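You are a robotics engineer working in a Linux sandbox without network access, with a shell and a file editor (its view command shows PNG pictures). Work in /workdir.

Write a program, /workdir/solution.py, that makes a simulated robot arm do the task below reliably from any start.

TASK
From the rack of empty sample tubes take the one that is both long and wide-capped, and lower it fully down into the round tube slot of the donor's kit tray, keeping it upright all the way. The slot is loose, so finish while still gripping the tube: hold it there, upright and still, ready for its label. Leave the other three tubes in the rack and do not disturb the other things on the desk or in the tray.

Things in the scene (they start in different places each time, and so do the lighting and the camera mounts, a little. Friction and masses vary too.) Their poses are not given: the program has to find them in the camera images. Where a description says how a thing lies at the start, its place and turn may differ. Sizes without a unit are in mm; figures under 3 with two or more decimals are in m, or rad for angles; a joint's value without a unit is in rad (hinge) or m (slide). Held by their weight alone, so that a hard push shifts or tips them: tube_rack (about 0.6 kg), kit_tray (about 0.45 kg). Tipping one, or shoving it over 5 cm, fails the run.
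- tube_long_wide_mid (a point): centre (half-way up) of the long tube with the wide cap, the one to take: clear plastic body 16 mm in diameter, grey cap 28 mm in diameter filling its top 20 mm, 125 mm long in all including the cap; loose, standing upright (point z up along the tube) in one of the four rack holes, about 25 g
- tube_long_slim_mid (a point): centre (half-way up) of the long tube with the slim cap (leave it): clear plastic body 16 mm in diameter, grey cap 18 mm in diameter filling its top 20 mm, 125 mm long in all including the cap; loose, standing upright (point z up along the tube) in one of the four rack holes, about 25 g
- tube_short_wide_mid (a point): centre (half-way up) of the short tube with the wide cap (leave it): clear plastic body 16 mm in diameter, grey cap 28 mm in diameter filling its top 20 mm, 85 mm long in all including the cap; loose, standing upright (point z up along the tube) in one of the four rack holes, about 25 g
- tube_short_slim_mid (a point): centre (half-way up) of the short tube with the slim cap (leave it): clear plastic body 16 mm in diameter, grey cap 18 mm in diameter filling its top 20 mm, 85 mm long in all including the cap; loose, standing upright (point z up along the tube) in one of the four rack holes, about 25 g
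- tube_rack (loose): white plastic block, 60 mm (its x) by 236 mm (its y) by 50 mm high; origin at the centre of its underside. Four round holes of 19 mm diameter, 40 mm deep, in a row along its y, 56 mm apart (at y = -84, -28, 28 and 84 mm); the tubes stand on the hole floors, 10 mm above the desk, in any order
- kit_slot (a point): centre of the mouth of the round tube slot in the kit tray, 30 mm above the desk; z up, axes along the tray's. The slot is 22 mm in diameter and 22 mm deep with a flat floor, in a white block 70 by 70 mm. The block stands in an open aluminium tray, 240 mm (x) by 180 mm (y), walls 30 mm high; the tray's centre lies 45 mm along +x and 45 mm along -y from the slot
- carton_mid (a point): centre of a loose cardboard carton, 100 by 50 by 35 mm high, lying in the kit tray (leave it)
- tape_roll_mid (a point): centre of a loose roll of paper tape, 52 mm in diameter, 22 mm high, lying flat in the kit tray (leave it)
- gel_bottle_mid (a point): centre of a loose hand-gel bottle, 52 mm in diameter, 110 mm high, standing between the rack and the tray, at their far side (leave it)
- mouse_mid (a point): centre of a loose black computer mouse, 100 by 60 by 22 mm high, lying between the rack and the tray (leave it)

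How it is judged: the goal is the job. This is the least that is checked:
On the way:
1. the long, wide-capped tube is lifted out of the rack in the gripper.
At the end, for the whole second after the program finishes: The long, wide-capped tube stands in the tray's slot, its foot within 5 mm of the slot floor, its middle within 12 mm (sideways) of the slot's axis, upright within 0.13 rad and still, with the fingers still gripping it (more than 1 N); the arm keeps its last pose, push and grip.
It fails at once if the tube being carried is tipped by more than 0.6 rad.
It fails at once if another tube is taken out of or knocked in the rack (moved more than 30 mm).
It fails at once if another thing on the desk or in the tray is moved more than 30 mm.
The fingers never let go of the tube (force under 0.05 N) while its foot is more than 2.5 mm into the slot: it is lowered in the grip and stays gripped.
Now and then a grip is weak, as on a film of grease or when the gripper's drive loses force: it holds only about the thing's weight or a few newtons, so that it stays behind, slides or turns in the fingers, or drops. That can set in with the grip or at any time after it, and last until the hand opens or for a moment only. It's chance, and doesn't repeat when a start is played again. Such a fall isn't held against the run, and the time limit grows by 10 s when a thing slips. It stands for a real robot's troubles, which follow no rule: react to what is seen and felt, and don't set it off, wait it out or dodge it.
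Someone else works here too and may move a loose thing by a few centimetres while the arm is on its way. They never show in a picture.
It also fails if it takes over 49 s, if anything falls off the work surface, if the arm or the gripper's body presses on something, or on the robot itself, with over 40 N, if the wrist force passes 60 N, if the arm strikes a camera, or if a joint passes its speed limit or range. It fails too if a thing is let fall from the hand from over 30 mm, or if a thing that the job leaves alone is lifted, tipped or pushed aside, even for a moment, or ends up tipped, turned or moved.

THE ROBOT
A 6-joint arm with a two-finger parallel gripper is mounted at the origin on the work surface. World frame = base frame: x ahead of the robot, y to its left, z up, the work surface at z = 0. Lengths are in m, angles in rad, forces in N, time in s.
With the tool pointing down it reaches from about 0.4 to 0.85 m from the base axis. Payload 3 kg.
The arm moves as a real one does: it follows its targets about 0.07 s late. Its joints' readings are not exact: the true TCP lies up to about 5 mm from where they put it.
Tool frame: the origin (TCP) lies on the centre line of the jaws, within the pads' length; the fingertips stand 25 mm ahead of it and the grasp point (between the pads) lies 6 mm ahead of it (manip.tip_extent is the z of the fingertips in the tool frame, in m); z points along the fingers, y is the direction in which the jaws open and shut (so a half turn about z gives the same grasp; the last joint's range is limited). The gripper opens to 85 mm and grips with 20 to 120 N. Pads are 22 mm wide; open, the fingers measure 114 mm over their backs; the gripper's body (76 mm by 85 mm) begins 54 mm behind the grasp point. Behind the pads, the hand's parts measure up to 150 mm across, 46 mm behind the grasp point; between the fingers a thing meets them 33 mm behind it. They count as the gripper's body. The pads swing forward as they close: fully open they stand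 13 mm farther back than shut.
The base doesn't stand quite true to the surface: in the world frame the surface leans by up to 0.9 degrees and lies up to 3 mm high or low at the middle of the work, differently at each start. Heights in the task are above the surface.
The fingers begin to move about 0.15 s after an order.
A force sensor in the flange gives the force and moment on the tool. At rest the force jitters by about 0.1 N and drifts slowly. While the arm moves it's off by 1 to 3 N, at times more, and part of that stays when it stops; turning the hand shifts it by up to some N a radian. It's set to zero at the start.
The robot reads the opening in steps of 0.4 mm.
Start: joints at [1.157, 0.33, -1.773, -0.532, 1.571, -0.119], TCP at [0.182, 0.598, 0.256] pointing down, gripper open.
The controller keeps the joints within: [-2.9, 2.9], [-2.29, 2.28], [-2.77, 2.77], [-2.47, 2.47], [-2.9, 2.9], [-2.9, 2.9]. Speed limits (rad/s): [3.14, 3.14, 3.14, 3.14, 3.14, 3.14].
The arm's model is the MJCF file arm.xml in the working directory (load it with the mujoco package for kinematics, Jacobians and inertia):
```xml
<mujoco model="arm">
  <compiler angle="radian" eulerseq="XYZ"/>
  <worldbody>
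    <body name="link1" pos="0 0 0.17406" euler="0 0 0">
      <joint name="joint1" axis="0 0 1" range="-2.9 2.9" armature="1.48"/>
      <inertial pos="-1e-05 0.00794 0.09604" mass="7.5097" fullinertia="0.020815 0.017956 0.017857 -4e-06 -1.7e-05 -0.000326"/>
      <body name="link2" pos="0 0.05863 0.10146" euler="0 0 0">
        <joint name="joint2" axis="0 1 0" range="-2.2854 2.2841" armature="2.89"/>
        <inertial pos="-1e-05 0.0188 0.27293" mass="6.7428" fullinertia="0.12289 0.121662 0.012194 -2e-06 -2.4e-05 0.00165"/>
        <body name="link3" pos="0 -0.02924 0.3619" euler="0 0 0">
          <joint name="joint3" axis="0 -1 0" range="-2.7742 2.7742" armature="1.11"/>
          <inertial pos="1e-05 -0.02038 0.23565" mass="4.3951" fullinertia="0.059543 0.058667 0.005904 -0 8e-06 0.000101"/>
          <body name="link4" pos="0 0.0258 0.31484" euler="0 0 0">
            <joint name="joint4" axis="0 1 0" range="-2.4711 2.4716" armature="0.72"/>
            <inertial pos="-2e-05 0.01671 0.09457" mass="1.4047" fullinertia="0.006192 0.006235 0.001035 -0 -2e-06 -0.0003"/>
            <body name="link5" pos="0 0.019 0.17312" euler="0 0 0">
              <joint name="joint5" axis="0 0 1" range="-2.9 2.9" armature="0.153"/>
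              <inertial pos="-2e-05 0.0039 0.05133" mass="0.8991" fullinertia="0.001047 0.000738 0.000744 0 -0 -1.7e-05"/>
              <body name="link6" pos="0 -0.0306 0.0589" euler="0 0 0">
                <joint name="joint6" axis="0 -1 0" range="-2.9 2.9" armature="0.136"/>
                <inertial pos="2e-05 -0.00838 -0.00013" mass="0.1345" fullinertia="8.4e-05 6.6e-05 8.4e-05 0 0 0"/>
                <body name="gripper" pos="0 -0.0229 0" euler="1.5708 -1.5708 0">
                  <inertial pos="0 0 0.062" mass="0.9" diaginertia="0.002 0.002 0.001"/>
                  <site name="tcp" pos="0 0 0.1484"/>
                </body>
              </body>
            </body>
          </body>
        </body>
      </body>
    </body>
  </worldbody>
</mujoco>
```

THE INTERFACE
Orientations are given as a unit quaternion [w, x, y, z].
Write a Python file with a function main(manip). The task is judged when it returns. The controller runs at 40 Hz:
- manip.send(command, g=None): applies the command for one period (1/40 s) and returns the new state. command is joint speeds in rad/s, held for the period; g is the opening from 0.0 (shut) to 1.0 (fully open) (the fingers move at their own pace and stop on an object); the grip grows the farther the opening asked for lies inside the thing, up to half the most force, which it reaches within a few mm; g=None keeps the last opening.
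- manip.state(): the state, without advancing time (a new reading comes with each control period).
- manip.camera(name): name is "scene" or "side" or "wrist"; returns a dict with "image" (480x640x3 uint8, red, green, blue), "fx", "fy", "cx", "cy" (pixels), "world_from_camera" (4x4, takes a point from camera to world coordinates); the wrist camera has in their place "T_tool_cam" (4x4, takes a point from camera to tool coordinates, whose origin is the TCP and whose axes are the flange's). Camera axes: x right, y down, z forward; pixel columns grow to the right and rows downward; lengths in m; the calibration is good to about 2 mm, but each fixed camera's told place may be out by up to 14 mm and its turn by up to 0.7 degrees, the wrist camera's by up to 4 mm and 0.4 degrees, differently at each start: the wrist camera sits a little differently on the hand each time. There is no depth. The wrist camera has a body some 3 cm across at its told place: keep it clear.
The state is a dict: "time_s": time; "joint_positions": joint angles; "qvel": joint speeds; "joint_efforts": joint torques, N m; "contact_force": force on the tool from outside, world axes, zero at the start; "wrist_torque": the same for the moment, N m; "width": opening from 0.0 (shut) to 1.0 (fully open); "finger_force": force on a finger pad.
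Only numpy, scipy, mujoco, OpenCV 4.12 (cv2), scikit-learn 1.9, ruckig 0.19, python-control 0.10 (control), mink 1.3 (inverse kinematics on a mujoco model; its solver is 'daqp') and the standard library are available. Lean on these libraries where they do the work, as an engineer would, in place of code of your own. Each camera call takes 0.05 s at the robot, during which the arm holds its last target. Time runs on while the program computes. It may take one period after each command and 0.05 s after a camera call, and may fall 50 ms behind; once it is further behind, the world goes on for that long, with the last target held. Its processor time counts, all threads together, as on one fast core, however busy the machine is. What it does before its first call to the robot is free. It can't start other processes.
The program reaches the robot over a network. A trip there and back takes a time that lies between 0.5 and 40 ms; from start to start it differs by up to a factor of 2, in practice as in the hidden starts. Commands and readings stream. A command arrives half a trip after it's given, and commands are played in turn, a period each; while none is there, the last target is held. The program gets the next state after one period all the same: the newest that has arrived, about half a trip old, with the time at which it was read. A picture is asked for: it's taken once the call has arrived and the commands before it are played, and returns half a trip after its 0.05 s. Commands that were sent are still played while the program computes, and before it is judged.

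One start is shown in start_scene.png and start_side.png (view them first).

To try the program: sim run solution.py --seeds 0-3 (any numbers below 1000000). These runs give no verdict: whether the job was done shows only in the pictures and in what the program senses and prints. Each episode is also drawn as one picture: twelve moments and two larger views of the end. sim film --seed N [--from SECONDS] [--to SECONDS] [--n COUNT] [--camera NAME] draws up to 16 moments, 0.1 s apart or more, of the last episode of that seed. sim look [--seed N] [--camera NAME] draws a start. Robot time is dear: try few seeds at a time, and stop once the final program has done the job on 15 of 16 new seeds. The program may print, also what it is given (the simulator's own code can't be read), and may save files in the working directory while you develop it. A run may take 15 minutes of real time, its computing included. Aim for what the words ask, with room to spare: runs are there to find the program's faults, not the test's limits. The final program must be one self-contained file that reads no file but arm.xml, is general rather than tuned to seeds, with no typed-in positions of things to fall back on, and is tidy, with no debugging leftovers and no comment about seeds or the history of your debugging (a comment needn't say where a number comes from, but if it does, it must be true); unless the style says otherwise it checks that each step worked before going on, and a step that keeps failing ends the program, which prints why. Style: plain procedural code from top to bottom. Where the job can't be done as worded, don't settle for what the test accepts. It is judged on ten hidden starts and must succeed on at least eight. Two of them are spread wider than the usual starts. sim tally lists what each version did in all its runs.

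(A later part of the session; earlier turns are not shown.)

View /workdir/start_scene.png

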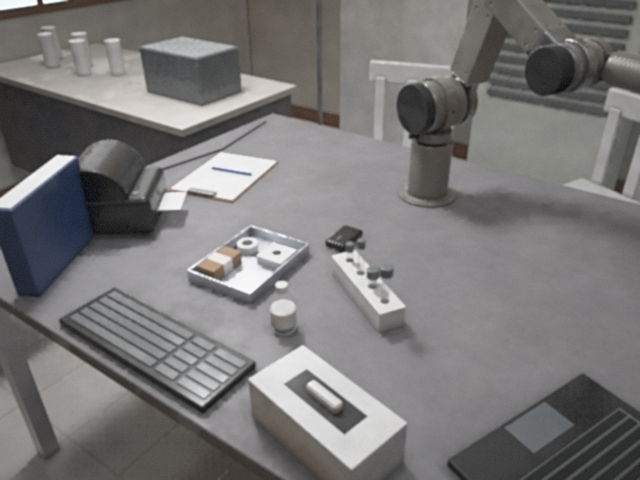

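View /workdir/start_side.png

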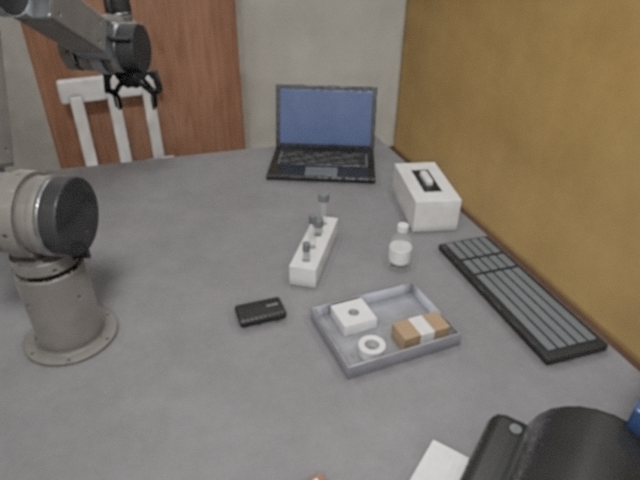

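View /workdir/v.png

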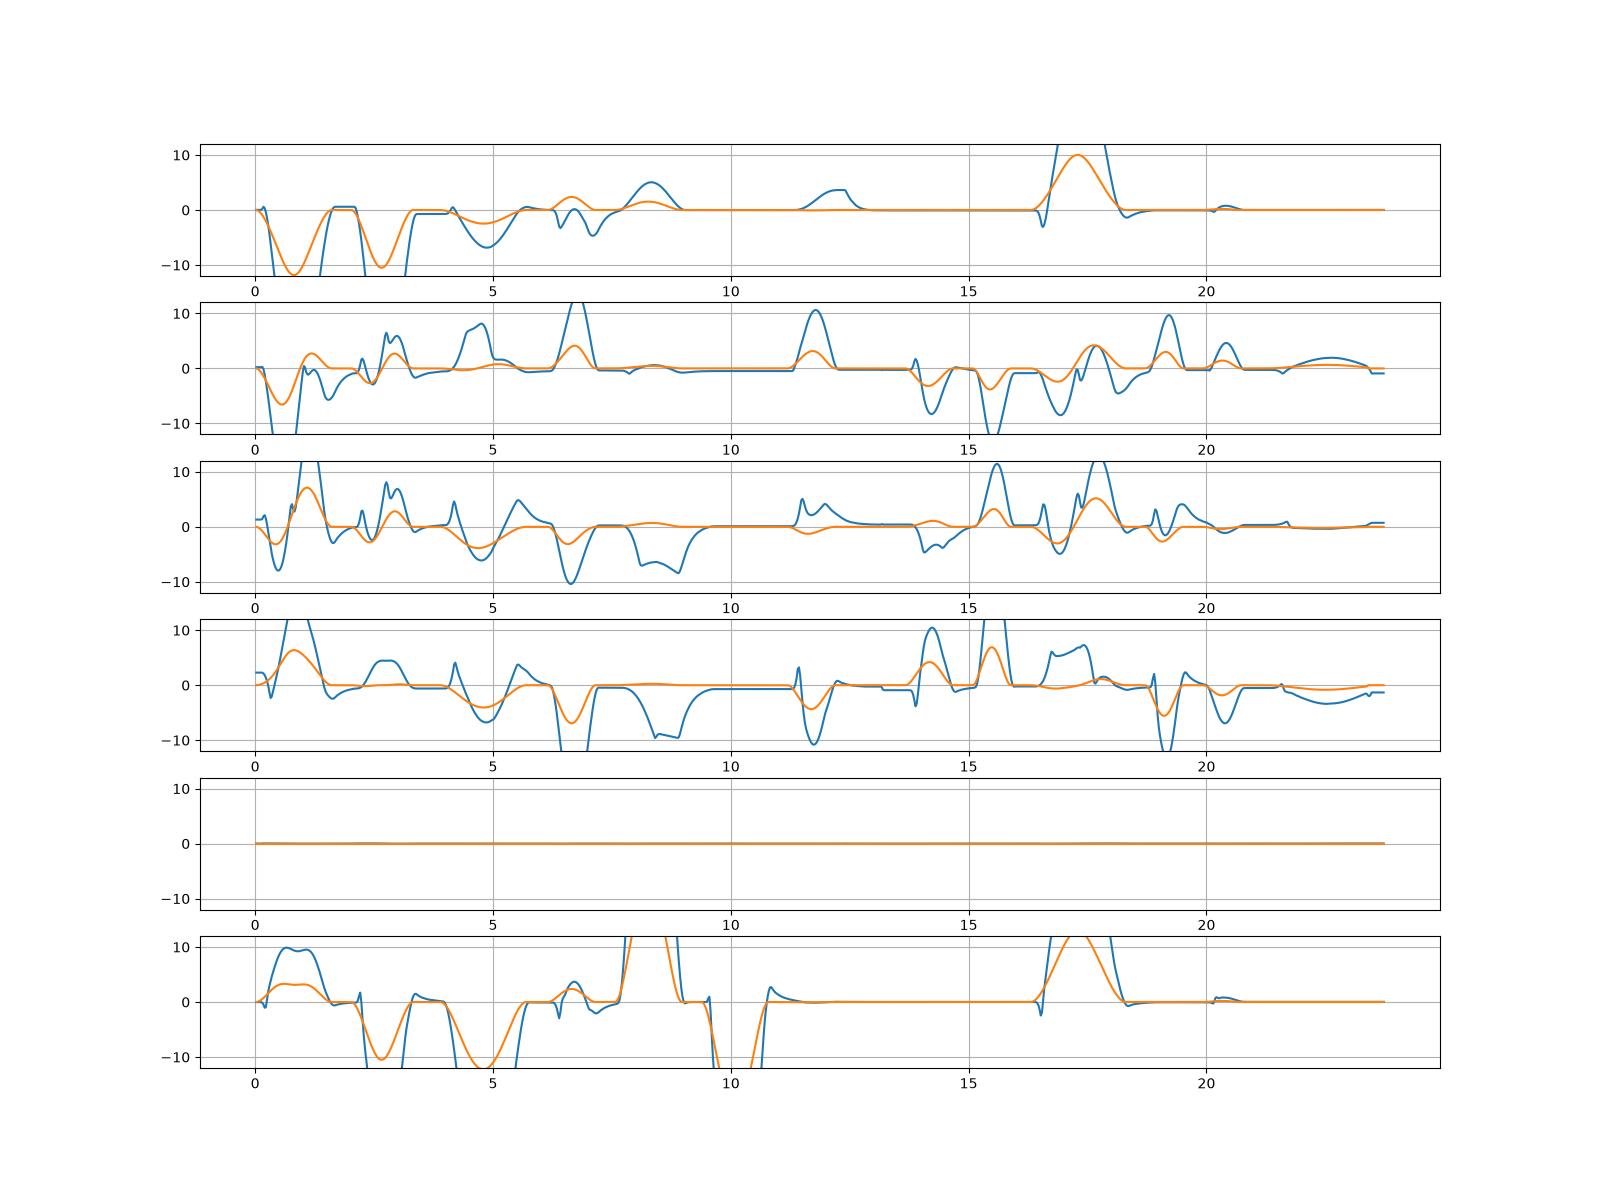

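```bash
cd /workdir; cat > t3.py <<E
$(cat lib0.py vis0.py | sed 's/x\[7\]\/0.0002/x[7]\/0.002/')
np.set_printoptions(precision=2,suppress=True,linewidth=200)
for fn,ids in (('e2_5113',(0,2,3,4)),('e2_3557',(1,2,3,4)),('e1_571235',(2,4))):
    s=pickle.load(open(f'data/{fn}.pkl','rb'))
    for i in ids:
        v=mkview(s[i]); p=search(v,RACK)[0][1]; g=cv2.cvtColor(s[i]['image'],cv2.COLOR_RGB2GRAY).astype(np.float32)/150
        o=[]
        for im in (np.log(g+.07),g,g**2.2/2):
            v['log']=cv2.GaussianBlur(im,(0,0),.7); x,fr,md,_=refine(v,RACK,p); o.append(np.r_[x[[2,6,7]]*1e3,md])
        print(fn,i,*o)
s=pickle.load(open(f'data/e2_3557.pkl','rb')); print(s[3]['image'][100,255:275,1],s[3]['image'][100,350:368,1])
E
python t3.py
```

```text
e2_5113 0 [47.5   0.01 -0.5   0.11] [47.37  0.15 -0.24  0.1 ] [47.28  0.36  0.07  0.06]
e2_5113 2 [48.24  0.6   0.09  0.16] [48.22  0.69  0.25  0.15] [48.64  0.84  0.48  0.12]
e2_5113 3 [48.65  0.35  0.22  0.21] [48.08  0.39  0.27  0.17] [48.66  0.53  0.52  0.2 ]
e2_5113 4 [48.23  0.44  0.23  0.22] [48.18  0.55  0.32  0.24] [48.15  0.66  0.44  0.24]
e2_3557 1 [39.89 -0.09 -0.82  0.14] [40.29  0.09 -0.49  0.09] [41.31  0.38 -0.04  0.07]
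e2_3557 2 [43.6   0.33 -0.11  0.1 ] [43.64  0.48  0.1   0.12] [43.6   0.65  0.34  0.12]
e2_3557 3 [41.43  0.23 -0.29  0.1 ] [41.14  0.15 -0.15  0.11] [43.43  0.3   0.28  0.12]
e2_3557 4 [41.91  0.04 -0.32  0.18] [42.38  0.14 -0.1   0.15] [41.5   0.37 -0.04  0.16]
e1_571235 2 [46.77  0.06 -0.75  0.08] [47.18  0.22 -0.5   0.08] [47.71  0.43 -0.21  0.09]
e1_571235 4 [49.36  0.18 -0.4   0.12] [49.49  0.31 -0.24  0.11] [49.57  0.46  0.    0.11]
[124 123 121 124 119 120 124 121 124 150 178 187 186 184 182 180 179 181 181 182] [181 180 180 181 182 183 179 160 130  91  69  64  69  68  69  70  77  75]
```

```bash
cd /workdir; cat > solution.py <<'E'
"""Take the long, wide-capped tube from the rack and hold it down in the kit tray's slot.

Everything is located with the wrist camera, by fitting the known shapes to edges in the picture.
A "place" is [x, y, z, yaw, lean about x, lean about y, hole oversize] of a block's top face.
A "hold" is [cap centre x, y, z, foot x, y] of the gripped tube, in the tool frame.
"""
import cv2
import mink
import mujoco
import numpy as np
import ruckig
from scipy.optimize import least_squares, linear_sum_assignment
from scipy.spatial.transform import Rotation

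DT = 1 / 40
UP = np.array([0.0, 0.0, 1.0])

# The things, in m.
RACK_TOP, RACK_DEPTH, RACK_HOLES = 0.050, 0.040, np.array([-0.084, -0.028, 0.028, 0.084])
SLOT_TOP, SLOT_DEPTH = 0.030, 0.022
TUBE_KINDS = [(0.125, 0.014), (0.125, 0.009), (0.085, 0.014), (0.085, 0.009)]  # length, cap radius
TUBE_LENGTH, CAP_RADIUS = TUBE_KINDS[0]
BODY_RADIUS, CAP_HEIGHT = 0.008, 0.020
CAP_TO_FOOT = TUBE_LENGTH - CAP_HEIGHT / 2

# The hand and its ways.
FULL_OPENING = 0.085
APPROACH_OPENING = 0.65
FIRM_GRIP, LEAST_GRIP = 20.0, 2.0  # N on a pad
TOUCH_FORCE = 3.0
SURVEY_POINTS = [(0.55, 0.2, 0.44), (0.55, -0.2, 0.44), (0.66, 0.0, 0.5), (0.5, -0.36, 0.42),
                 (0.5, 0.36, 0.42), (0.45, 0.0, 0.44)]  # viewpoints that cover the arm's reach
CARRY_HEIGHT = 0.16  # of the tube's foot: clears the other tubes and the bottle
BESIDE_SLOT = 0.023  # middle of the plain white band between the slot and its block's edge
FREE, CARRY, NEAR, LIFT, CREEP = (0.6, 1.5), (0.4, 0.7), (0.12, 0.5), (0.05, 0.3), (0.01, 0.2)  # m/s, m/s2
TRIES = 4

MODEL = mujoco.MjModel.from_xml_path("arm.xml")
READING, TARGET = mink.Configuration(MODEL), mink.Configuration(MODEL)
TCP_TASK = mink.FrameTask("tcp", "site", position_cost=1.0, orientation_cost=1.0)
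JOINT_LIMITS = [mink.ConfigurationLimit(MODEL)]


# ---------------------------------------------------------------- geometry

def pose_of(rotation, position):
    pose = np.eye(4)
    pose[:3, :3], pose[:3, 3] = rotation, position
    return pose


def apply(pose, points):
    return np.asarray(points) @ pose[:3, :3].T + pose[:3, 3]


def tool_down(position, yaw):
    c, s = np.cos(yaw), np.sin(yaw)
    return pose_of([[c, s, 0], [s, -c, 0], [0, 0, -1]], position)


def raised(pose, height):
    return pose_of(pose[:3, :3], pose[:3, 3] + height * UP)


def nearest_angle(angle, step, wanted):
    """The angle + k * step that lies closest to the wanted one."""
    return angle + step * np.round((wanted - angle) / step)


def bearing(point):
    return np.arctan2(point[1], point[0])


def frame_of(place):
    turn = Rotation.from_rotvec([place[4], place[5], 0]) * Rotation.from_rotvec(place[3] * UP)
    return pose_of(turn.as_matrix(), place[:3])


def hole_of(rack, index):
    return apply(frame_of(rack), [0, RACK_HOLES[index], 0])


def foot_of(hold):
    drop = np.sqrt(CAP_TO_FOOT ** 2 - np.sum((hold[3:5] - hold[:2]) ** 2))
    return np.array([hold[3], hold[4], hold[2] + drop])


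def tool_for_foot(hold, point, yaw):
    """The tool pose that stands the held tube upright with its foot at the point."""
    foot = foot_of(hold)
    straighten = Rotation.align_vectors([UP], [foot - hold[:3]])[0].as_matrix()
    rotation = tool_down(point, yaw)[:3, :3] @ straighten
    return pose_of(rotation, point - rotation @ foot)


def spokes(angles):
    return np.stack([np.cos(angles), np.sin(angles), np.zeros(len(angles))], axis=1)


def circles(centres_y, radius, count):
    """Points and outward normals of circles along the y axis."""
    normals = spokes(np.arange(count) * 2 * np.pi / count)
    return (np.vstack([radius * normals + [0, y, 0] for y in centres_y]),
            np.tile(normals, (len(centres_y), 1)))


def rectangle(centre, size, step):
    """Points and inward normals of a rectangle's sides."""
    points, normals = [], []
    for out in spokes(np.arange(4) * np.pi / 2):
        along = np.cross(UP, out)
        depth, length = abs(out[:2]) @ size, abs(along[:2]) @ size
        for t in np.linspace(-length / 2, length / 2, int(length / step) + 2)[1:-1]:
            points.append(np.r_[centre, 0] + out * depth / 2 + along * t)
            normals.append(-out)
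    return np.array(points), np.array(normals)


# Outlines of the top faces: holes first, then the block, then the tray's rim. Normals point to
# the brighter side where "signed" says that it is known.
RACK = dict(top=RACK_TOP, holes=RACK_HOLES, radius=0.0095, turn=np.pi, signed=(True, True),
            parts=[circles(RACK_HOLES, 0.0095, 16), rectangle((0, 0), (0.060, 0.236), 0.007)])
SLOT = dict(top=SLOT_TOP, holes=[0.0], radius=0.011, turn=2 * np.pi, signed=(True, False, False),
            parts=[circles([0.0], 0.011, 32), rectangle((0, 0), (0.070, 0.070), 0.005),
                   rectangle((0.045, -0.045), (0.240, 0.180), 0.015)])


# ---------------------------------------------------------------- edges in a picture

def make_view(shot, tool, mount_error):
    grey = cv2.cvtColor(shot["image"], cv2.COLOR_RGB2GRAY).astype(np.float32)
    level = np.median(grey[:260])
    log = cv2.GaussianBlur(np.log(grey + 10), (0, 0), 1.2)
    slope = np.dstack([cv2.Sobel(log, cv2.CV_32F, 1, 0), cv2.Sobel(log, cv2.CV_32F, 0, 1)]) / 8
    slope /= np.hypot(slope[..., :1], slope[..., 1:]) + 0.012
    hand = (cv2.blur(grey, (3, 3)) < 0.42 * level).astype(np.uint8)  # the black fingers, low in the picture
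    hand[:260] = 0
    mount = pose_of(np.eye(3), mount_error) @ shot["T_tool_cam"]
    return dict(light=cv2.GaussianBlur((grey / level) ** 2, (0, 0), 0.7), slope=slope,
                clear=1 - cv2.dilate(hand, np.ones((13, 13), np.uint8)), tool=tool, camera=tool @ mount,
                lens=np.array([[shot["fx"], 0, shot["cx"]], [0, shot["fy"], shot["cy"]], [0, 0, 1]]))


def project(view, points):
    rays = (points - view["camera"][:3, 3]) @ (view["camera"][:3, :3] @ view["lens"].T)
    return rays[..., :2] / rays[..., 2:]


def project_edges(view, points, normals):
    pixels = project(view, points)
    across = project(view, points + 1e-4 * normals) - pixels
    return pixels, across / np.hypot(across[..., :1], across[..., 1:])


def along_sight(view, point, height):
    """Where the camera's line of sight through the point meets the given height."""
    eye = view["camera"][:3, 3]
    return eye + (point - eye) * (height - eye[2]) / (point[2] - eye[2])


def sample(image, pixels):
    rows = pixels.reshape(-1, pixels.shape[-2], 2).astype(np.float32)
    return cv2.remap(image, rows, None, cv2.INTER_LINEAR).reshape(pixels.shape[:-1] + image.shape[2:])


def edge_score(view, points, normals, signed=True, in_hand=False):
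    """0..1: how well the picture shows an outline, for each outline along the leading axes."""
    pixels, across = project_edges(view, points, normals)
    agreement = np.sum(sample(view["slope"], pixels) * across, axis=-1)
    agreement = np.maximum(agreement, -0.3 * agreement) if signed else np.abs(agreement)
    seen = np.ones(agreement.shape) if in_hand else sample(view["clear"], pixels)
    return np.sum(agreement * seen, axis=-1) / (seen.sum(axis=-1) + 0.1 * seen.shape[-1])


def find_edges(view, points, normals, signed, reach, in_hand):
    """Sub-pixel edges within reach (pixels) of the outline, and which of them are usable."""
    pixels, across = project_edges(view, points, normals)
    steps = np.arange(-reach - 1, reach + 1.1, 0.5)
    lines = pixels[:, None] + steps[:, None] * across[:, None]
    sideways = (across[:, ::-1] * [1, -1])[:, None]
    profile = sum(sample(view["light"], lines + k * sideways) for k in (-1, 0, 1)) / 3
    rise = profile[:, 2:] - profile[:, :-2]
    rise = np.where(signed[:, None], rise, np.abs(rise))
    steps = steps[2:-2]
    peaks = (rise[:, 1:-1] >= rise[:, :-2]) & (rise[:, 1:-1] >= rise[:, 2:])
    merit = peaks * np.sqrt(np.maximum(rise[:, 1:-1], 0)) * np.exp(-0.5 * (steps / reach) ** 2)
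    best, row = merit.argmax(axis=1), np.arange(len(pixels))
    before, peak, after = (rise[row, best + k] for k in range(3))
    offset = steps[best] + 0.25 * (before - after) / np.minimum(before - 2 * peak + after, -1e-9)
    usable = peaks[row, best] & (peak > 0.02 * profile.mean(axis=1)) & (profile.min(axis=1) > 0)
    if not in_hand:
        usable &= sample(view["clear"], lines).min(axis=1) > 0
    return pixels + offset[:, None] * across, across, usable


def fit_outline(view, outline, signed, start, prior, spread, in_hand=False):
    """Adjust the parameters of outline(parameters) -> (points, normals) until it lies on the edges."""
    fitted = start
    for reach in (4, 2):
        edges, across, usable = find_edges(view, *outline(fitted), signed, reach, in_hand)

        def misfit(parameters):
            pixels = np.sum((project(view, outline(parameters)[0]) - edges) * across, axis=1)[usable]
            softened = np.sign(pixels) * np.sqrt(np.log1p((pixels / 0.5) ** 2))  # Cauchy loss
            return np.r_[softened, (parameters - prior) / spread]

        fitted = least_squares(misfit, fitted, x_scale="jac", max_nfev=12).x
    return fitted


# ---------------------------------------------------------------- rack and slot

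def match_block(view, block, guesses):
    """Score guesses, rows of [x, y, z, yaw], by the geometric mean over the block's outlines."""
    turns = Rotation.from_rotvec(guesses[:, 3:4] * UP).as_matrix().transpose(0, 2, 1)
    scores = [edge_score(view, points @ turns + guesses[:, None, :3], normals @ turns, signed)
              for (points, normals), signed in zip(block["parts"], block["signed"])]
    return np.prod(scores, axis=0) ** (1 / len(scores))


def fit_block(view, block, guess, height, height_spread):
    holes, sides = block["parts"][:2]
    points, normals = np.vstack([holes[0], sides[0]]), np.vstack([holes[1], sides[1]])
    is_hole = np.arange(len(points)) < len(holes[0])

    def outline(place):
        frame = frame_of(place)
        return apply(frame, points + place[6] * normals * is_hole[:, None]), normals @ frame[:3, :3].T

    start = np.r_[guess[:4], 0, 0, 0]
    prior = np.r_[guess[:2], height, guess[3], 0, 0, 0.0003]
    spread = np.array([0.02, 0.02, height_spread, 0.1, 0.004, 0.004, 0.0005])
    return fit_outline(view, outline, is_hole | block["signed"][1], start, prior, spread)


def search_block(view, block, height):
    """Look over the whole picture: (score, place) of the best match that has a hole on a dark disc."""
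    camera = view["camera"]
    radius = view["lens"][0, 0] * block["radius"] * camera[2, 2] / (height - camera[2, 3])
    half = int(radius) + 1
    kernel = np.zeros((2 * half + 1, 2 * half + 1, 2), np.float32)
    outward = spokes(np.arange(64) * np.pi / 32)[:, :2]
    columns, rows = np.round(half + radius * outward).astype(int).T
    np.add.at(kernel, (rows, columns), outward)
    discs = view["clear"] * sum(cv2.filter2D(view["slope"][..., i], -1, kernel[..., i]) for i in (0, 1))
    rows, columns = np.nonzero(discs == cv2.dilate(discs, np.ones((11, 11))))
    yaws = np.arange(0, block["turn"], np.radians(1.5))
    guesses = []
    for i in np.argsort(-discs[rows, columns])[:10]:
        sight = apply(camera, np.linalg.solve(view["lens"], [columns[i], rows[i], 1]))
        for y in block["holes"]:
            guesses.append(np.c_[along_sight(view, sight, height) - y * spokes(yaws + np.pi / 2), yaws])
    guesses = np.vstack(guesses)
    best = guesses[match_block(view, block, guesses).argmax()]
    place = fit_block(view, block, best, height, 0.003)
    return match_block(view, block, place[None])[0], place


def track_block(view, block, place, span, height_spread=0.003):
    """The block's place if it still lies within span of where it was, else None."""
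    offsets = np.arange(-span, span + 1e-6, 0.001)
    guesses = place[:4] + np.array([[x, y, 0, 0] for x in offsets for y in offsets])
    best = guesses[match_block(view, block, guesses).argmax()]
    found = fit_block(view, block, best, place[2], height_spread)
    score = match_block(view, block, found[None])[0]
    return found if score > 0.5 else None


def rank_holes(view, rack):
    """For each hole, how well the best sorting of the four tubes fits with the wanted one in that hole."""
    normals = spokes(np.arange(40) * np.pi / 20)
    play = np.linspace(-0.003, 0.003, 7)
    shifts = np.array([[[x, y, 0]] for x in play for y in play])
    scores = np.zeros((4, 4))
    for index in range(4):
        for kind, (length, radius) in enumerate(TUBE_KINDS):
            rim = hole_of(rack, index) + (length - RACK_DEPTH) * UP + radius * normals
            facing = np.sum((rim - view["camera"][:3, 3]) * normals, axis=1) < 0
            silhouette = rim - CAP_HEIGHT * np.outer(facing, UP)
            scores[index, kind] = edge_score(view, silhouette + shifts, normals).max()
    totals = []
    for index in range(4):
        others = np.delete(scores, index, axis=0)[:, 1:]
        totals.append(2 * scores[index, 0] + others[linear_sum_assignment(others, maximize=True)].sum())
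    return np.array(totals)


# ---------------------------------------------------------------- the tube in the hand

def tube_outline(view, hold):
    """Outlines, with outward normals, of the cap's two free arcs, the foot's arc and the body's sides."""
    centre, foot = hold[:3], foot_of(hold)
    axis = (foot - centre) / CAP_TO_FOOT
    eye = apply(np.linalg.inv(view["tool"]), view["camera"][:3, 3])
    side = np.cross(axis, [1.0, 0.0, 0.0])
    basis = np.array([np.cross(side, axis), side, axis])
    arc = spokes(np.linspace(-0.75, 0.75, 16)) @ basis
    round_end = spokes(bearing(eye) + np.linspace(-1.3, 1.3, 20)) @ basis
    flanks = np.repeat(spokes(bearing(eye) + np.array([-1.45, 1.45])) @ basis, 12, axis=0)
    lengths = np.tile(np.linspace(0.003, 0.045, 12), 2)[:, None]
    parts = [(centre + axis * CAP_HEIGHT / 2 + CAP_RADIUS * arc, arc),
             (centre - axis * CAP_HEIGHT / 2 - CAP_RADIUS * arc, -arc),
             (foot + BODY_RADIUS * round_end, round_end),
             (foot - axis * lengths + BODY_RADIUS * flanks, flanks)]
    return [(apply(view["tool"], points), normals @ view["tool"][:3, :3].T) for points, normals in parts]


def fit_tube(view, hold, which, shifts, unpack, spread):
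    """Try the shifts on some parts of the outline, then refine the best: (score, hold)."""
    parts = tube_outline(view, hold)[which]
    moved = (shifts @ view["tool"][:3, :3].T)[:, None]
    scores = np.sqrt(np.prod([edge_score(view, p + moved, n, in_hand=True) for p, n in parts], axis=0))

    def outline(shift):
        return [np.vstack(column) for column in zip(*tube_outline(view, unpack(shift))[which])]

    start = shifts[scores.argmax()]
    signed = np.ones(len(outline(start)[0]), bool)
    return scores.max(), unpack(fit_outline(view, outline, signed, start, start, spread, in_hand=True))


def measure_cap(view, hold, just_gripped=False):
    """The hold with the cap where it is seen, or None. Once gripped, it can only slide along the fingers."""
    if just_gripped:
        xs, zs, spread = np.arange(-8, 8.1, 0.5), [0], np.array([1e-2, 1e-2, 1e-5])
    else:
        xs, zs, spread = [0], np.arange(-14, 34.1, 0.5), np.array([1e-4, 1e-3, 1e-2])
    shifts = 0.001 * np.array([[x, y, z] for x in xs for y in range(-2, 3) for z in zs])
    score, found = fit_tube(view, hold, slice(0, 2), shifts, lambda s: hold + np.r_[s, s[:2]], spread)
    return found if score > 0.4 else None


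def measure_foot(view, hold):
    """The hold with the foot where it is seen, or None. The clear body shows only against white."""
    shifts = 0.001 * np.array([[x, y, 0] for x in np.arange(-20, 20.1, 0.5) for y in np.arange(-4, 4.1, 0.5)])
    score, found = fit_tube(view, hold, slice(2, 4), shifts, lambda s: hold + np.r_[0, 0, 0, s[:2]],
                            np.full(3, 1e-3))
    return found if score > 0.35 else None


# ---------------------------------------------------------------- the arm

def connect(manip):
    state = manip.state()
    TARGET.update(state["joint_positions"])
    robot = dict(manip=manip, state=state, mount_error=np.zeros(3))
    robot["goal"] = tool_now(robot)
    return robot


def tool_now(robot):
    READING.update(robot["state"]["joint_positions"])
    return READING.get_transform_frame_to_world("tcp", "site").as_matrix()


def step(robot, pose, opening=None):
    """One control period towards the tool pose."""
    before = TARGET.q
    TCP_TASK.set_target(mink.SE3.from_matrix(pose))
    for _ in range(2):
        TARGET.integrate_inplace(mink.solve_ik(TARGET, [TCP_TASK], DT, "daqp", 1e-8, limits=JOINT_LIMITS), DT)
    speeds = (TARGET.q - before) / DT
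    speeds /= max(1.0, np.abs(speeds).max() / 2.6)
    TARGET.update(before + speeds * DT)
    robot["state"] = robot["manip"].send(speeds, opening)
    robot["goal"] = pose


def settle(robot, least=6):
    for tick in range(24):
        step(robot, robot["goal"])
        if tick >= least and np.abs(robot["state"]["qvel"]).max() < 0.012:
            break


def progress(distance, angle, pace):
    """Jerk-limited shares of the way, one for each control period."""
    length = max(distance, 0.3 * angle, 1e-5)
    request, path = ruckig.InputParameter(1), ruckig.Trajectory(1)
    request.target_position = [length]
    request.max_velocity, request.max_acceleration, request.max_jerk = [pace[0]], [pace[1]], [8 * pace[1]]
    ruckig.Ruckig(1).calculate(request, path)
    times = np.minimum(np.arange(DT, path.duration + DT, DT), path.duration)
    return [path.at_time(t)[0][0] / length for t in times]


def move(robot, goal, pace, opening=None, stop_force=None, rest=True):
    """Move in a straight line. False if an upward push of stop_force cut the move short."""
    start, baseline = robot["goal"], robot["state"]["contact_force"][2]
    shift = goal[:3, 3] - start[:3, 3]
    turn = Rotation.from_matrix(goal[:3, :3] @ start[:3, :3].T).as_rotvec()
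    for share in progress(np.linalg.norm(shift), np.linalg.norm(turn), pace):
        rotation = Rotation.from_rotvec(share * turn).as_matrix() @ start[:3, :3]
        step(robot, pose_of(rotation, start[:3, 3] + share * shift), opening)
        if stop_force and robot["state"]["contact_force"][2] - baseline > stop_force:
            robot["goal"] = raised(tool_now(robot), 0.002)
            return False
    if rest:
        settle(robot)
    return True


def stroke(robot, line, rise, pace, feel=False):
    """Move by rise along the vertical through the pose `line`, steering out the sideways error that joint
    friction causes at the tube's foot. With feel, stop lightly on a lasting touch and return True."""
    tip = [0, 0, CAP_TO_FOOT]
    trim = np.r_[(apply(robot["goal"], tip) - apply(line, tip))[:2], 0]
    height = robot["goal"][2, 3]
    end, forces = height + rise, []

    def advance(z):
        trim[:2] += 4.0 * DT * (apply(line, tip) - apply(tool_now(robot), tip))[:2]
        np.clip(trim, -0.004, 0.004, out=trim)
        step(robot, pose_of(line[:3, :3], np.r_[line[:2, 3], z] + trim))
        forces.append(robot["state"]["contact_force"][2])

    def push(periods):
        return np.mean(forces[-periods:]) - np.median(forces[:6])

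    while True:
        start = height
        for share in progress(abs(end - start), 0, pace):
            height = start + share * (end - start)
            advance(height)
            if feel and push(1) > TOUCH_FORCE:
                break
        for _ in range(8):
            advance(height)
        if feel and push(4) > TOUCH_FORCE / 2:
            for _ in range(30):
                if push(2) < 2 * TOUCH_FORCE:
                    break
                height += 0.004 * DT
                advance(height)
            return True
        if abs(end - height) < 1e-4:
            return False


def work_fingers(robot, opening):
    """Order an opening and wait until the fingers have stopped."""
    widths = []
    while len(widths) < 12 or (np.ptp(widths[-4:]) > 0.006 and len(widths) < 60):
        step(robot, robot["goal"], opening)
        widths.append(robot["state"]["width"])


def cap_in_fingers(robot):
    return abs(robot["state"]["width"] * FULL_OPENING - 2 * CAP_RADIUS) < 0.005


def look(robot):
    shot = robot["manip"].camera("wrist")
    robot["state"] = robot["manip"].state()
    return make_view(shot, tool_now(robot), robot["mount_error"])


def report(robot, text):
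    print(f"{robot['state']['time_s']:5.1f} s  {text}")


# ---------------------------------------------------------------- the job

def survey(robot):
    """Rough places of the rack and the slot."""
    best = [(0.0, None), (0.0, None)]
    for point in SURVEY_POINTS:
        move(robot, tool_down(point, 0.0), FREE)
        view = look(robot)
        for i, block in enumerate((RACK, SLOT)):
            best[i] = max(best[i], search_block(view, block, block["top"]), key=lambda match: match[0])
        if min(score for score, _ in best) > 0.62:
            break
    if min(score for score, _ in best) < 0.5:
        raise RuntimeError("the rack or the tray's slot is not to be seen")
    return best[0][1], best[1][1]


def choose_hole(robot, rack):
    """Look down on the rack from above its middle: its place and the hole that holds the wanted tube."""
    for _ in range(TRIES):
        yaw = nearest_angle(rack[3], np.pi, bearing(rack))
        move(robot, tool_down(rack[:3] + 0.25 * UP - 0.05 * spokes([yaw])[0], yaw), FREE, opening=1.0)
        view = look(robot)
        score, found = search_block(view, RACK, rack[2])
        if score < 0.5:
            continue
        centred = np.linalg.norm(found[:2] - rack[:2]) < 0.02
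        rack = found
        totals = rank_holes(view, rack)
        if centred and np.diff(np.sort(totals))[-1] > 0.1:
            return rack, int(totals.argmax())
    raise RuntimeError("the long, wide-capped tube can't be made out in the rack")


def centre_over_hole(robot, rack, index):
    """See the hole before and after a quarter turn of the hand: the difference is the error of the camera's
    mount. Returns the rack's place and the yaw that opens the jaws across the row, or None if the rack moved."""
    hole = hole_of(rack, index)
    yaws = [nearest_angle(rack[3], np.pi, bearing(rack)), nearest_angle(rack[3] + np.pi / 2, np.pi, bearing(hole))]
    views, holes = [], []
    for yaw in yaws:
        move(robot, tool_down(hole + 0.145 * UP, yaw), FREE)
        views.append(look(robot))
        rack = track_block(views[-1], RACK, rack, 0.008)
        if rack is None:
            return None
        holes.append(along_sight(views[-1], hole_of(rack, index), hole[2]))
    turns = [view["tool"][:2, :2] for view in views]
    error = np.r_[np.linalg.solve(turns[0] - turns[1], (holes[1] - holes[0])[:2]), 0]
    if np.linalg.norm(robot["mount_error"] + error) > 0.007:
        return None
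    robot["mount_error"] += error
    rack[:3] += holes[1] + views[1]["tool"][:3, :3] @ error - hole_of(rack, index)
    return rack, yaws[1]


def reach_for_cap(robot, rack, index, yaw):
    """Put the open fingers round the cap: the rack's place, or None if it is no longer where it was seen."""
    def grasp():
        return tool_down(hole_of(rack, index) + (CAP_TO_FOOT - RACK_DEPTH) * UP, yaw)

    move(robot, raised(grasp(), 0.045), NEAR, opening=APPROACH_OPENING)
    rack = track_block(look(robot), RACK, rack, 0.004, 0.001)
    if rack is None or not move(robot, raised(grasp(), -0.005), (0.06, 0.4), stop_force=6.0, rest=False):
        return None
    move(robot, grasp(), LIFT)  # coming up from below takes up the joints' friction for the lift
    settle(robot)
    rack = track_block(look(robot), RACK, rack, 0.004, 0.0005)
    if rack is None or np.linalg.norm((grasp() - tool_now(robot))[:2, 3]) > 0.0025:
        return None
    return rack


def grip(robot, foot_height):
    """Close on the cap of the tube that stands at foot_height: the hold, or None if the grip is not sound."""
    work_fingers(robot, 0.0)
    if not cap_in_fingers(robot) or robot["state"]["finger_force"] < FIRM_GRIP:
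        return None
    view = look(robot)
    return measure_cap(view, np.array([0, 0, view["tool"][2, 3] - foot_height - CAP_TO_FOOT, 0, 0]), True)


def lift_from_hole(robot, floor_height):
    """Grip, test the grip while the foot is still in its hole, and lift clear: the hold, or None."""
    line = robot["goal"]
    for _ in range(2):
        hold = grip(robot, floor_height)
        if hold is not None:
            stroke(robot, line, 0.02, LIFT)
            lifted = measure_cap(look(robot), hold)
            if lifted is not None and lifted[2] - hold[2] < 0.002 and robot["state"]["finger_force"] > FIRM_GRIP:
                stroke(robot, line, 0.03, LIFT)
                return lifted
            stroke(robot, line, line[2, 3] - robot["goal"][2, 3], (0.02, 0.3), feel=True)
        report(robot, "the grip is not sound: opening the hand")
        work_fingers(robot, 1.0)
        move(robot, line, LIFT, opening=APPROACH_OPENING)
    return None


def take_tube(robot, rack):
    """Lift the wanted tube out of the rack: the hold, and the hand's yaw."""
    for _ in range(TRIES):
        rack, index = choose_hole(robot, rack)
        centred = centre_over_hole(robot, rack, index)
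        reached = None if centred is None else reach_for_cap(robot, centred[0], index, centred[1])
        if reached is None:
            report(robot, "the rack is not where it was seen: looking again")
        else:
            hold = lift_from_hole(robot, hole_of(reached, index)[2] - RACK_DEPTH)
            if hold is not None:
                foot = apply(robot["goal"], foot_of(hold))
                move(robot, raised(robot["goal"], CARRY_HEIGHT - foot[2]), CARRY, rest=False)
                if cap_in_fingers(robot):
                    report(robot, f"lifted the tube from hole {index + 1}")
                    return hold, centred[1]
        move(robot, raised(robot["goal"], 0.22 - robot["goal"][2, 3]), NEAR, opening=APPROACH_OPENING, rest=False)
    raise RuntimeError("the tube could not be lifted from the rack")


def check_hold(robot, view, hold):
    seen = measure_cap(view, hold) if cap_in_fingers(robot) else None
    if seen is None:
        raise RuntimeError("the tube is no longer in the fingers")
    if abs(seen[2] - hold[2]) > 0.002:
        report(robot, f"the tube has slid {1000 * (seen[2] - hold[2]):.0f} mm in the fingers")
    return seen


def regrip_on_block(robot, hold, yaw):
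    """Stand the tube on the flat top of the slot's block, which it hangs over, and take a fresh grip."""
    report(robot, "standing the tube on the slot's block for a fresh grip")
    stroke(robot, robot["goal"], -0.025, (0.015, 0.3), feel=True)
    view = look(robot)
    foot = apply(view["tool"], foot_of(check_hold(robot, view, hold)))
    for _ in range(2):
        work_fingers(robot, 1.0)
        move(robot, tool_down(foot + CAP_TO_FOOT * UP, yaw), LIFT, opening=APPROACH_OPENING)
        hold = grip(robot, foot[2])
        if hold is not None:
            move(robot, raised(robot["goal"], 0.015), LIFT, rest=False)
            return hold
    raise RuntimeError("the tube could not be gripped again")


def measure_beside_slot(robot, slot, hold, yaw):
    """Hang the foot over the white block beside the slot, and see both in one picture: (slot, hold)."""
    for attempt in range(2 * TRIES):
        yaw = nearest_angle(slot[3], np.pi / 2, yaw)
        side = spokes([yaw + np.pi / 2 * (-1) ** (attempt // 3)])[0]
        move(robot, tool_for_foot(hold, slot[:3] + BESIDE_SLOT * side + 0.02 * UP, yaw), (0.25, 0.7), stop_force=10.0)
        view = look(robot)
        hold = check_hold(robot, view, hold)
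        found = track_block(view, SLOT, slot, 0.004)
        if found is None:
            report(robot, "the slot is not where it was seen: looking again")
            score, found = search_block(view, SLOT, slot[2])
            slot = found if score > 0.5 else slot
            continue
        shift, slot = np.linalg.norm(found[:2] - slot[:2]), found
        seen = measure_foot(view, hold) if shift < 0.003 else None
        if seen is None:
            continue
        swing, hold = np.linalg.norm(seen[3:] - hold[3:]), seen
        if swing > 0.004:
            continue
        if robot["state"]["finger_force"] < LEAST_GRIP or hold[2] > 0.018:
            hold = regrip_on_block(robot, hold, yaw)
            continue
        return slot, hold, yaw
    raise RuntimeError("the tube's foot and the slot could not be measured")


def put_in_slot(robot, slot, hold, yaw):
    yaw = nearest_angle(slot[3], np.pi / 2, (yaw + bearing(slot)) / 2)
    move(robot, tool_for_foot(hold, np.r_[slot[:2], CARRY_HEIGHT], yaw), CARRY)
    view = look(robot)
    hold = check_hold(robot, view, hold)
    score, slot = search_block(view, SLOT, slot[2])
    if score < 0.5:
        raise RuntimeError("the tray's slot is no longer to be seen")
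    for _ in range(TRIES):
        slot, hold, yaw = measure_beside_slot(robot, slot, hold, yaw)
        line = tool_for_foot(hold, slot[:3] + 0.02 * UP, yaw)
        move(robot, line, NEAR)
        stroke(robot, line, -0.012, (0.03, 0.3), feel=True)
        view = look(robot)
        seen, found = check_hold(robot, view, hold), track_block(view, SLOT, slot, 0.002, 0.0002)
        if found is None or np.linalg.norm(found[:2] - slot[:2]) > 0.002:
            report(robot, "the slot has moved: measuring again")
            hold = seen
        else:
            above = apply(view["tool"], foot_of(seen))[2] - slot[2]
            touched = stroke(robot, line, -(above + SLOT_DEPTH + 0.007), CREEP, feel=True)
            view = look(robot)
            hold = check_hold(robot, view, seen)
            depth = slot[2] - apply(view["tool"], foot_of(hold))[2]
            on_floor = depth > SLOT_DEPTH - 0.007 and (touched or hold[2] < seen[2] - 0.001)
            force = robot["state"]["finger_force"]
            report(robot, f"foot {1000 * depth:.1f} mm down the slot, {'on' if on_floor else 'not on'} its floor, "
                          f"grip {force:.0f} N")
            if on_floor and force > LEAST_GRIP:
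                return
        height = apply(robot["goal"], foot_of(hold))[2]
        stroke(robot, line, slot[2] + 0.015 - height, LIFT)
    raise RuntimeError("the tube would not go down into the slot")


def main(manip):
    robot = connect(manip)
    try:
        rack, slot = survey(robot)
        hold, yaw = take_tube(robot, rack)
        put_in_slot(robot, slot, hold, yaw)
        report(robot, "done: holding the tube upright in the slot")
    except RuntimeError as problem:
        report(robot, f"stopped: {problem}")
E
cat > off.py <<'E'
import pickle,sys,time,numpy as np,cv2
from solution import *
np.set_printoptions(precision=4,suppress=True,linewidth=200)
def V(c,me=np.zeros(3)):
    return make_view(c,tool_now(dict(state=dict(joint_positions=c['q']))),me)
if __name__=='__main__':
  for fn in ('e1_571235','e2_5113','e2_3557'):
    s=pickle.load(open(f'data/{fn}.pkl','rb')); rack=slot=None
    for i,c in enumerate(s):
        if c['name']!='wrist': continue
        t=time.time(); v=V(c); a=search_block(v,RACK,.05); b=search_block(v,SLOT,.03)
        print(fn,i,round(time.time()-t,2),round(a[0],2),a[1][:4],round(b[0],2),b[1][:4], rank_holes(v,a[1]).round(2) if a[0]>.5 and i<6 else '')
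        if fn[1]=='2' and i==7: hold=measure_cap(v,np.zeros(5),True); print('   hold',hold)
        if fn[1]=='2' and i>7: print('   cap',measure_cap(v,hold),measure_foot(v,hold))
E
python off.py
```

```text
e1_571235 2 0.44 0.71 [ 0.5256 -0.1414  0.0494  0.0861] 0.8 [0.5798 0.3158 0.0295 6.2142] [2.4  2.97 2.12 2.07]
e1_571235 3 0.42 0.59 [ 0.526  -0.1423  0.0501  0.0854] 0.79 [0.5793 0.316  0.0263 6.2134] [0.62 0.62 0.51 0.35]
e1_571235 4 0.35 0.71 [ 0.5275 -0.1407  0.0496  0.0877] 0.45 [ 0.5164 -0.1089  0.0278  4.695 ] [2.14 2.74 1.86 1.9 ]
e2_5113 0 0.34 0.72 [0.5234 0.3119 0.0475 0.2591] 0.77 [ 0.4914 -0.0965  0.0326  6.0879] [2.87 2.77 2.63 3.84]
e2_5113 1 0.34 0.36 [ 0.5525 -0.2031  0.0516  1.3776] 0.8 [ 0.4924 -0.0959  0.0303  6.077 ] 
e2_5113 2 0.34 0.63 [0.5233 0.3116 0.0461 0.2582] 0.35 [0.5459 0.2238 0.025  1.7015] [2.58 2.84 2.39 3.47]
e2_5113 3 0.39 0.61 [0.5379 0.2562 0.0449 0.2575] 0.33 [0.517  0.334  0.0281 4.8361] [1.99 1.62 1.82 1.91]
e2_5113 4 0.35 0.64 [0.5238 0.3112 0.047  0.2605] 0.43 [0.5131 0.3327 0.0257 4.8604] [1.84 1.92 2.15 2.9 ]
e2_5113 5 0.35 0.59 [0.5238 0.3103 0.046  0.2586] 0.34 [0.5032 0.3858 0.0242 1.2319] [1.42 0.98 1.56 2.36]
e2_5113 6 0.33 0.51 [0.524  0.3109 0.0468 0.2582] 0.36 [0.5035 0.3858 0.0289 0.1719] 
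e2_5113 7 0.35 0.51 [0.524  0.311  0.0475 0.258 ] 0.36 [0.5033 0.3861 0.0299 0.3635] 
   hold [ 0.0017 -0.0003 -0.      0.0017 -0.0003]
e2_5113 8 0.33 0.53 [0.5226 0.3101 0.0466 0.2749] 0.38 [0.5004 0.3857 0.0261 0.1795] 
   cap [ 0.0016  0.0002 -0.0062  0.0016  0.0002] [ 0.0017 -0.0003 -0.      0.0078 -0.0017]
e2_5113 9 0.44 0.58 [0.5224 0.3098 0.0466 0.2748] 0.36 [0.4999 0.3887 0.0361 0.2784] 
   cap [ 0.0018 -0.0001 -0.0001  0.0018 -0.0001] [ 0.0017 -0.0003 -0.     -0.0014 -0.0005]
e2_5113 10 0.34 0.39 [ 0.4127 -0.0913  0.0525  1.4922] 0.76 [ 0.4922 -0.0964  0.0283  6.0817] 
   cap [ 0.0018 -0.0003 -0.0001  0.0018 -0.0003] [ 0.0017 -0.0003 -0.     -0.0015 -0.0005]
e2_5113 11 0.37 0.34 [ 0.4135 -0.0982  0.0513  1.5717] 0.69 [ 0.4922 -0.0964  0.0286  6.0806] 
   cap [ 0.0018 -0.0002 -0.0002  0.0018 -0.0002] [ 0.0017 -0.0003 -0.      0.0127  0.0019]
e2_5113 12 0.35 0.35 [ 0.4153 -0.0871  0.0495  1.4365] 0.66 [ 0.4923 -0.0964  0.0281  6.0876] 
   cap [ 0.0018 -0.0013 -0.0096  0.0018 -0.0013] [ 0.0017 -0.0003 -0.      0.0061  0.0012]
e2_5113 15 0.35 0.31 [ 0.4587 -0.0912  0.0501  0.1805] 0.55 [ 0.4932 -0.0967  0.0289  6.072 ] 
   cap [ 0.0018 -0.0008 -0.0094  0.0018 -0.0008] [ 0.0017 -0.0003 -0.     -0.0045  0.0019]
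e2_3557 0 0.38 0.41 [0.4428 0.3977 0.052  1.2183] 0.83 [0.5177 0.3762 0.031  5.9909] 
e2_3557 1 0.32 0.7 [ 0.5037 -0.2707  0.0416  2.5122] 0.39 [ 0.473  -0.3037  0.0307  0.942 ] [3.48 2.53 2.36 2.54]
e2_3557 2 0.33 0.65 [ 0.5055 -0.2678  0.0413  2.5119] 0.36 [ 0.5231 -0.2418  0.0279  3.9528] [3.57 2.4  2.57 2.8 ]
e2_3557 3 0.33 0.66 [ 0.4715 -0.3133  0.0405  2.5118] 0.39 [ 0.5192 -0.2472  0.0294  4.3181] [1.94 1.75 2.07 2.01]
e2_3557 4 0.33 0.68 [ 0.5033 -0.2717  0.0417  2.5138] 0.45 [ 0.5138 -0.2496  0.0237  3.9893] [2.72 2.07 1.91 1.94]
e2_3557 5 0.33 0.61 [ 0.5036 -0.2685  0.0415  2.5128] 0.37 [ 0.4896 -0.2848  0.0279  4.279 ] [2.46 1.36 1.13 1.52]
e2_3557 6 0.36 0.53 [ 0.5036 -0.2688  0.0423  2.512 ] 0.35 [ 0.5498 -0.2045  0.0281  0.8438] 
e2_3557 7 0.35 0.52 [ 0.5034 -0.2681  0.0433  2.5054] 0.32 [ 0.5516 -0.2023  0.0351  0.9436] 
   hold [0.0011 0.0021 0.     0.0011 0.0021]
e2_3557 8 0.35 0.56 [ 0.5029 -0.2677  0.0434  2.5311] 0.35 [ 0.5487 -0.2013  0.0288  2.381 ] 
   cap [0.0012 0.0005 0.0013 0.0012 0.0005] [ 0.0011  0.0021  0.      0.0095 -0.0005]
e2_3557 9 0.34 0.55 [ 0.5025 -0.2675  0.041   2.5284] 0.38 [ 0.5493 -0.2002  0.0305  4.2406] 
   cap [0.0012 0.0004 0.0014 0.0012 0.0004] [0.0011 0.0021 0.     0.0012 0.0004]
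e2_3557 10 0.32 0.43 [0.5032 0.297  0.0538 2.9302] 0.75 [0.5173 0.3775 0.0328 5.9983] 
   cap [0.0011 0.0025 0.001  0.0011 0.0025] [0.0011 0.0021 0.     0.0011 0.0004]
e2_3557 11 0.35 0.47 [0.5036 0.2975 0.0517 2.9256] 0.72 [0.5176 0.3777 0.033  5.9993] 
   cap [0.0012 0.0006 0.0013 0.0012 0.0006] [ 0.0011  0.0021  0.      0.0127 -0.0027]
e2_3557 12 0.34 0.5 [0.5051 0.298  0.0504 2.9426] 0.68 [0.5176 0.3779 0.0325 5.9977] 
   cap [0.0011 0.0004 0.0014 0.0011 0.0004] [0.0011 0.0021 0.     0.0052 0.0004]
e2_3557 15 0.33 0.54 [0.5001 0.3002 0.0514 2.8652] 0.67 [0.5177 0.3779 0.0323 5.9997] 
   cap [0.0012 0.0006 0.0013 0.0012 0.0006] [ 0.0011  0.0021  0.     -0.0062  0.0019]
```

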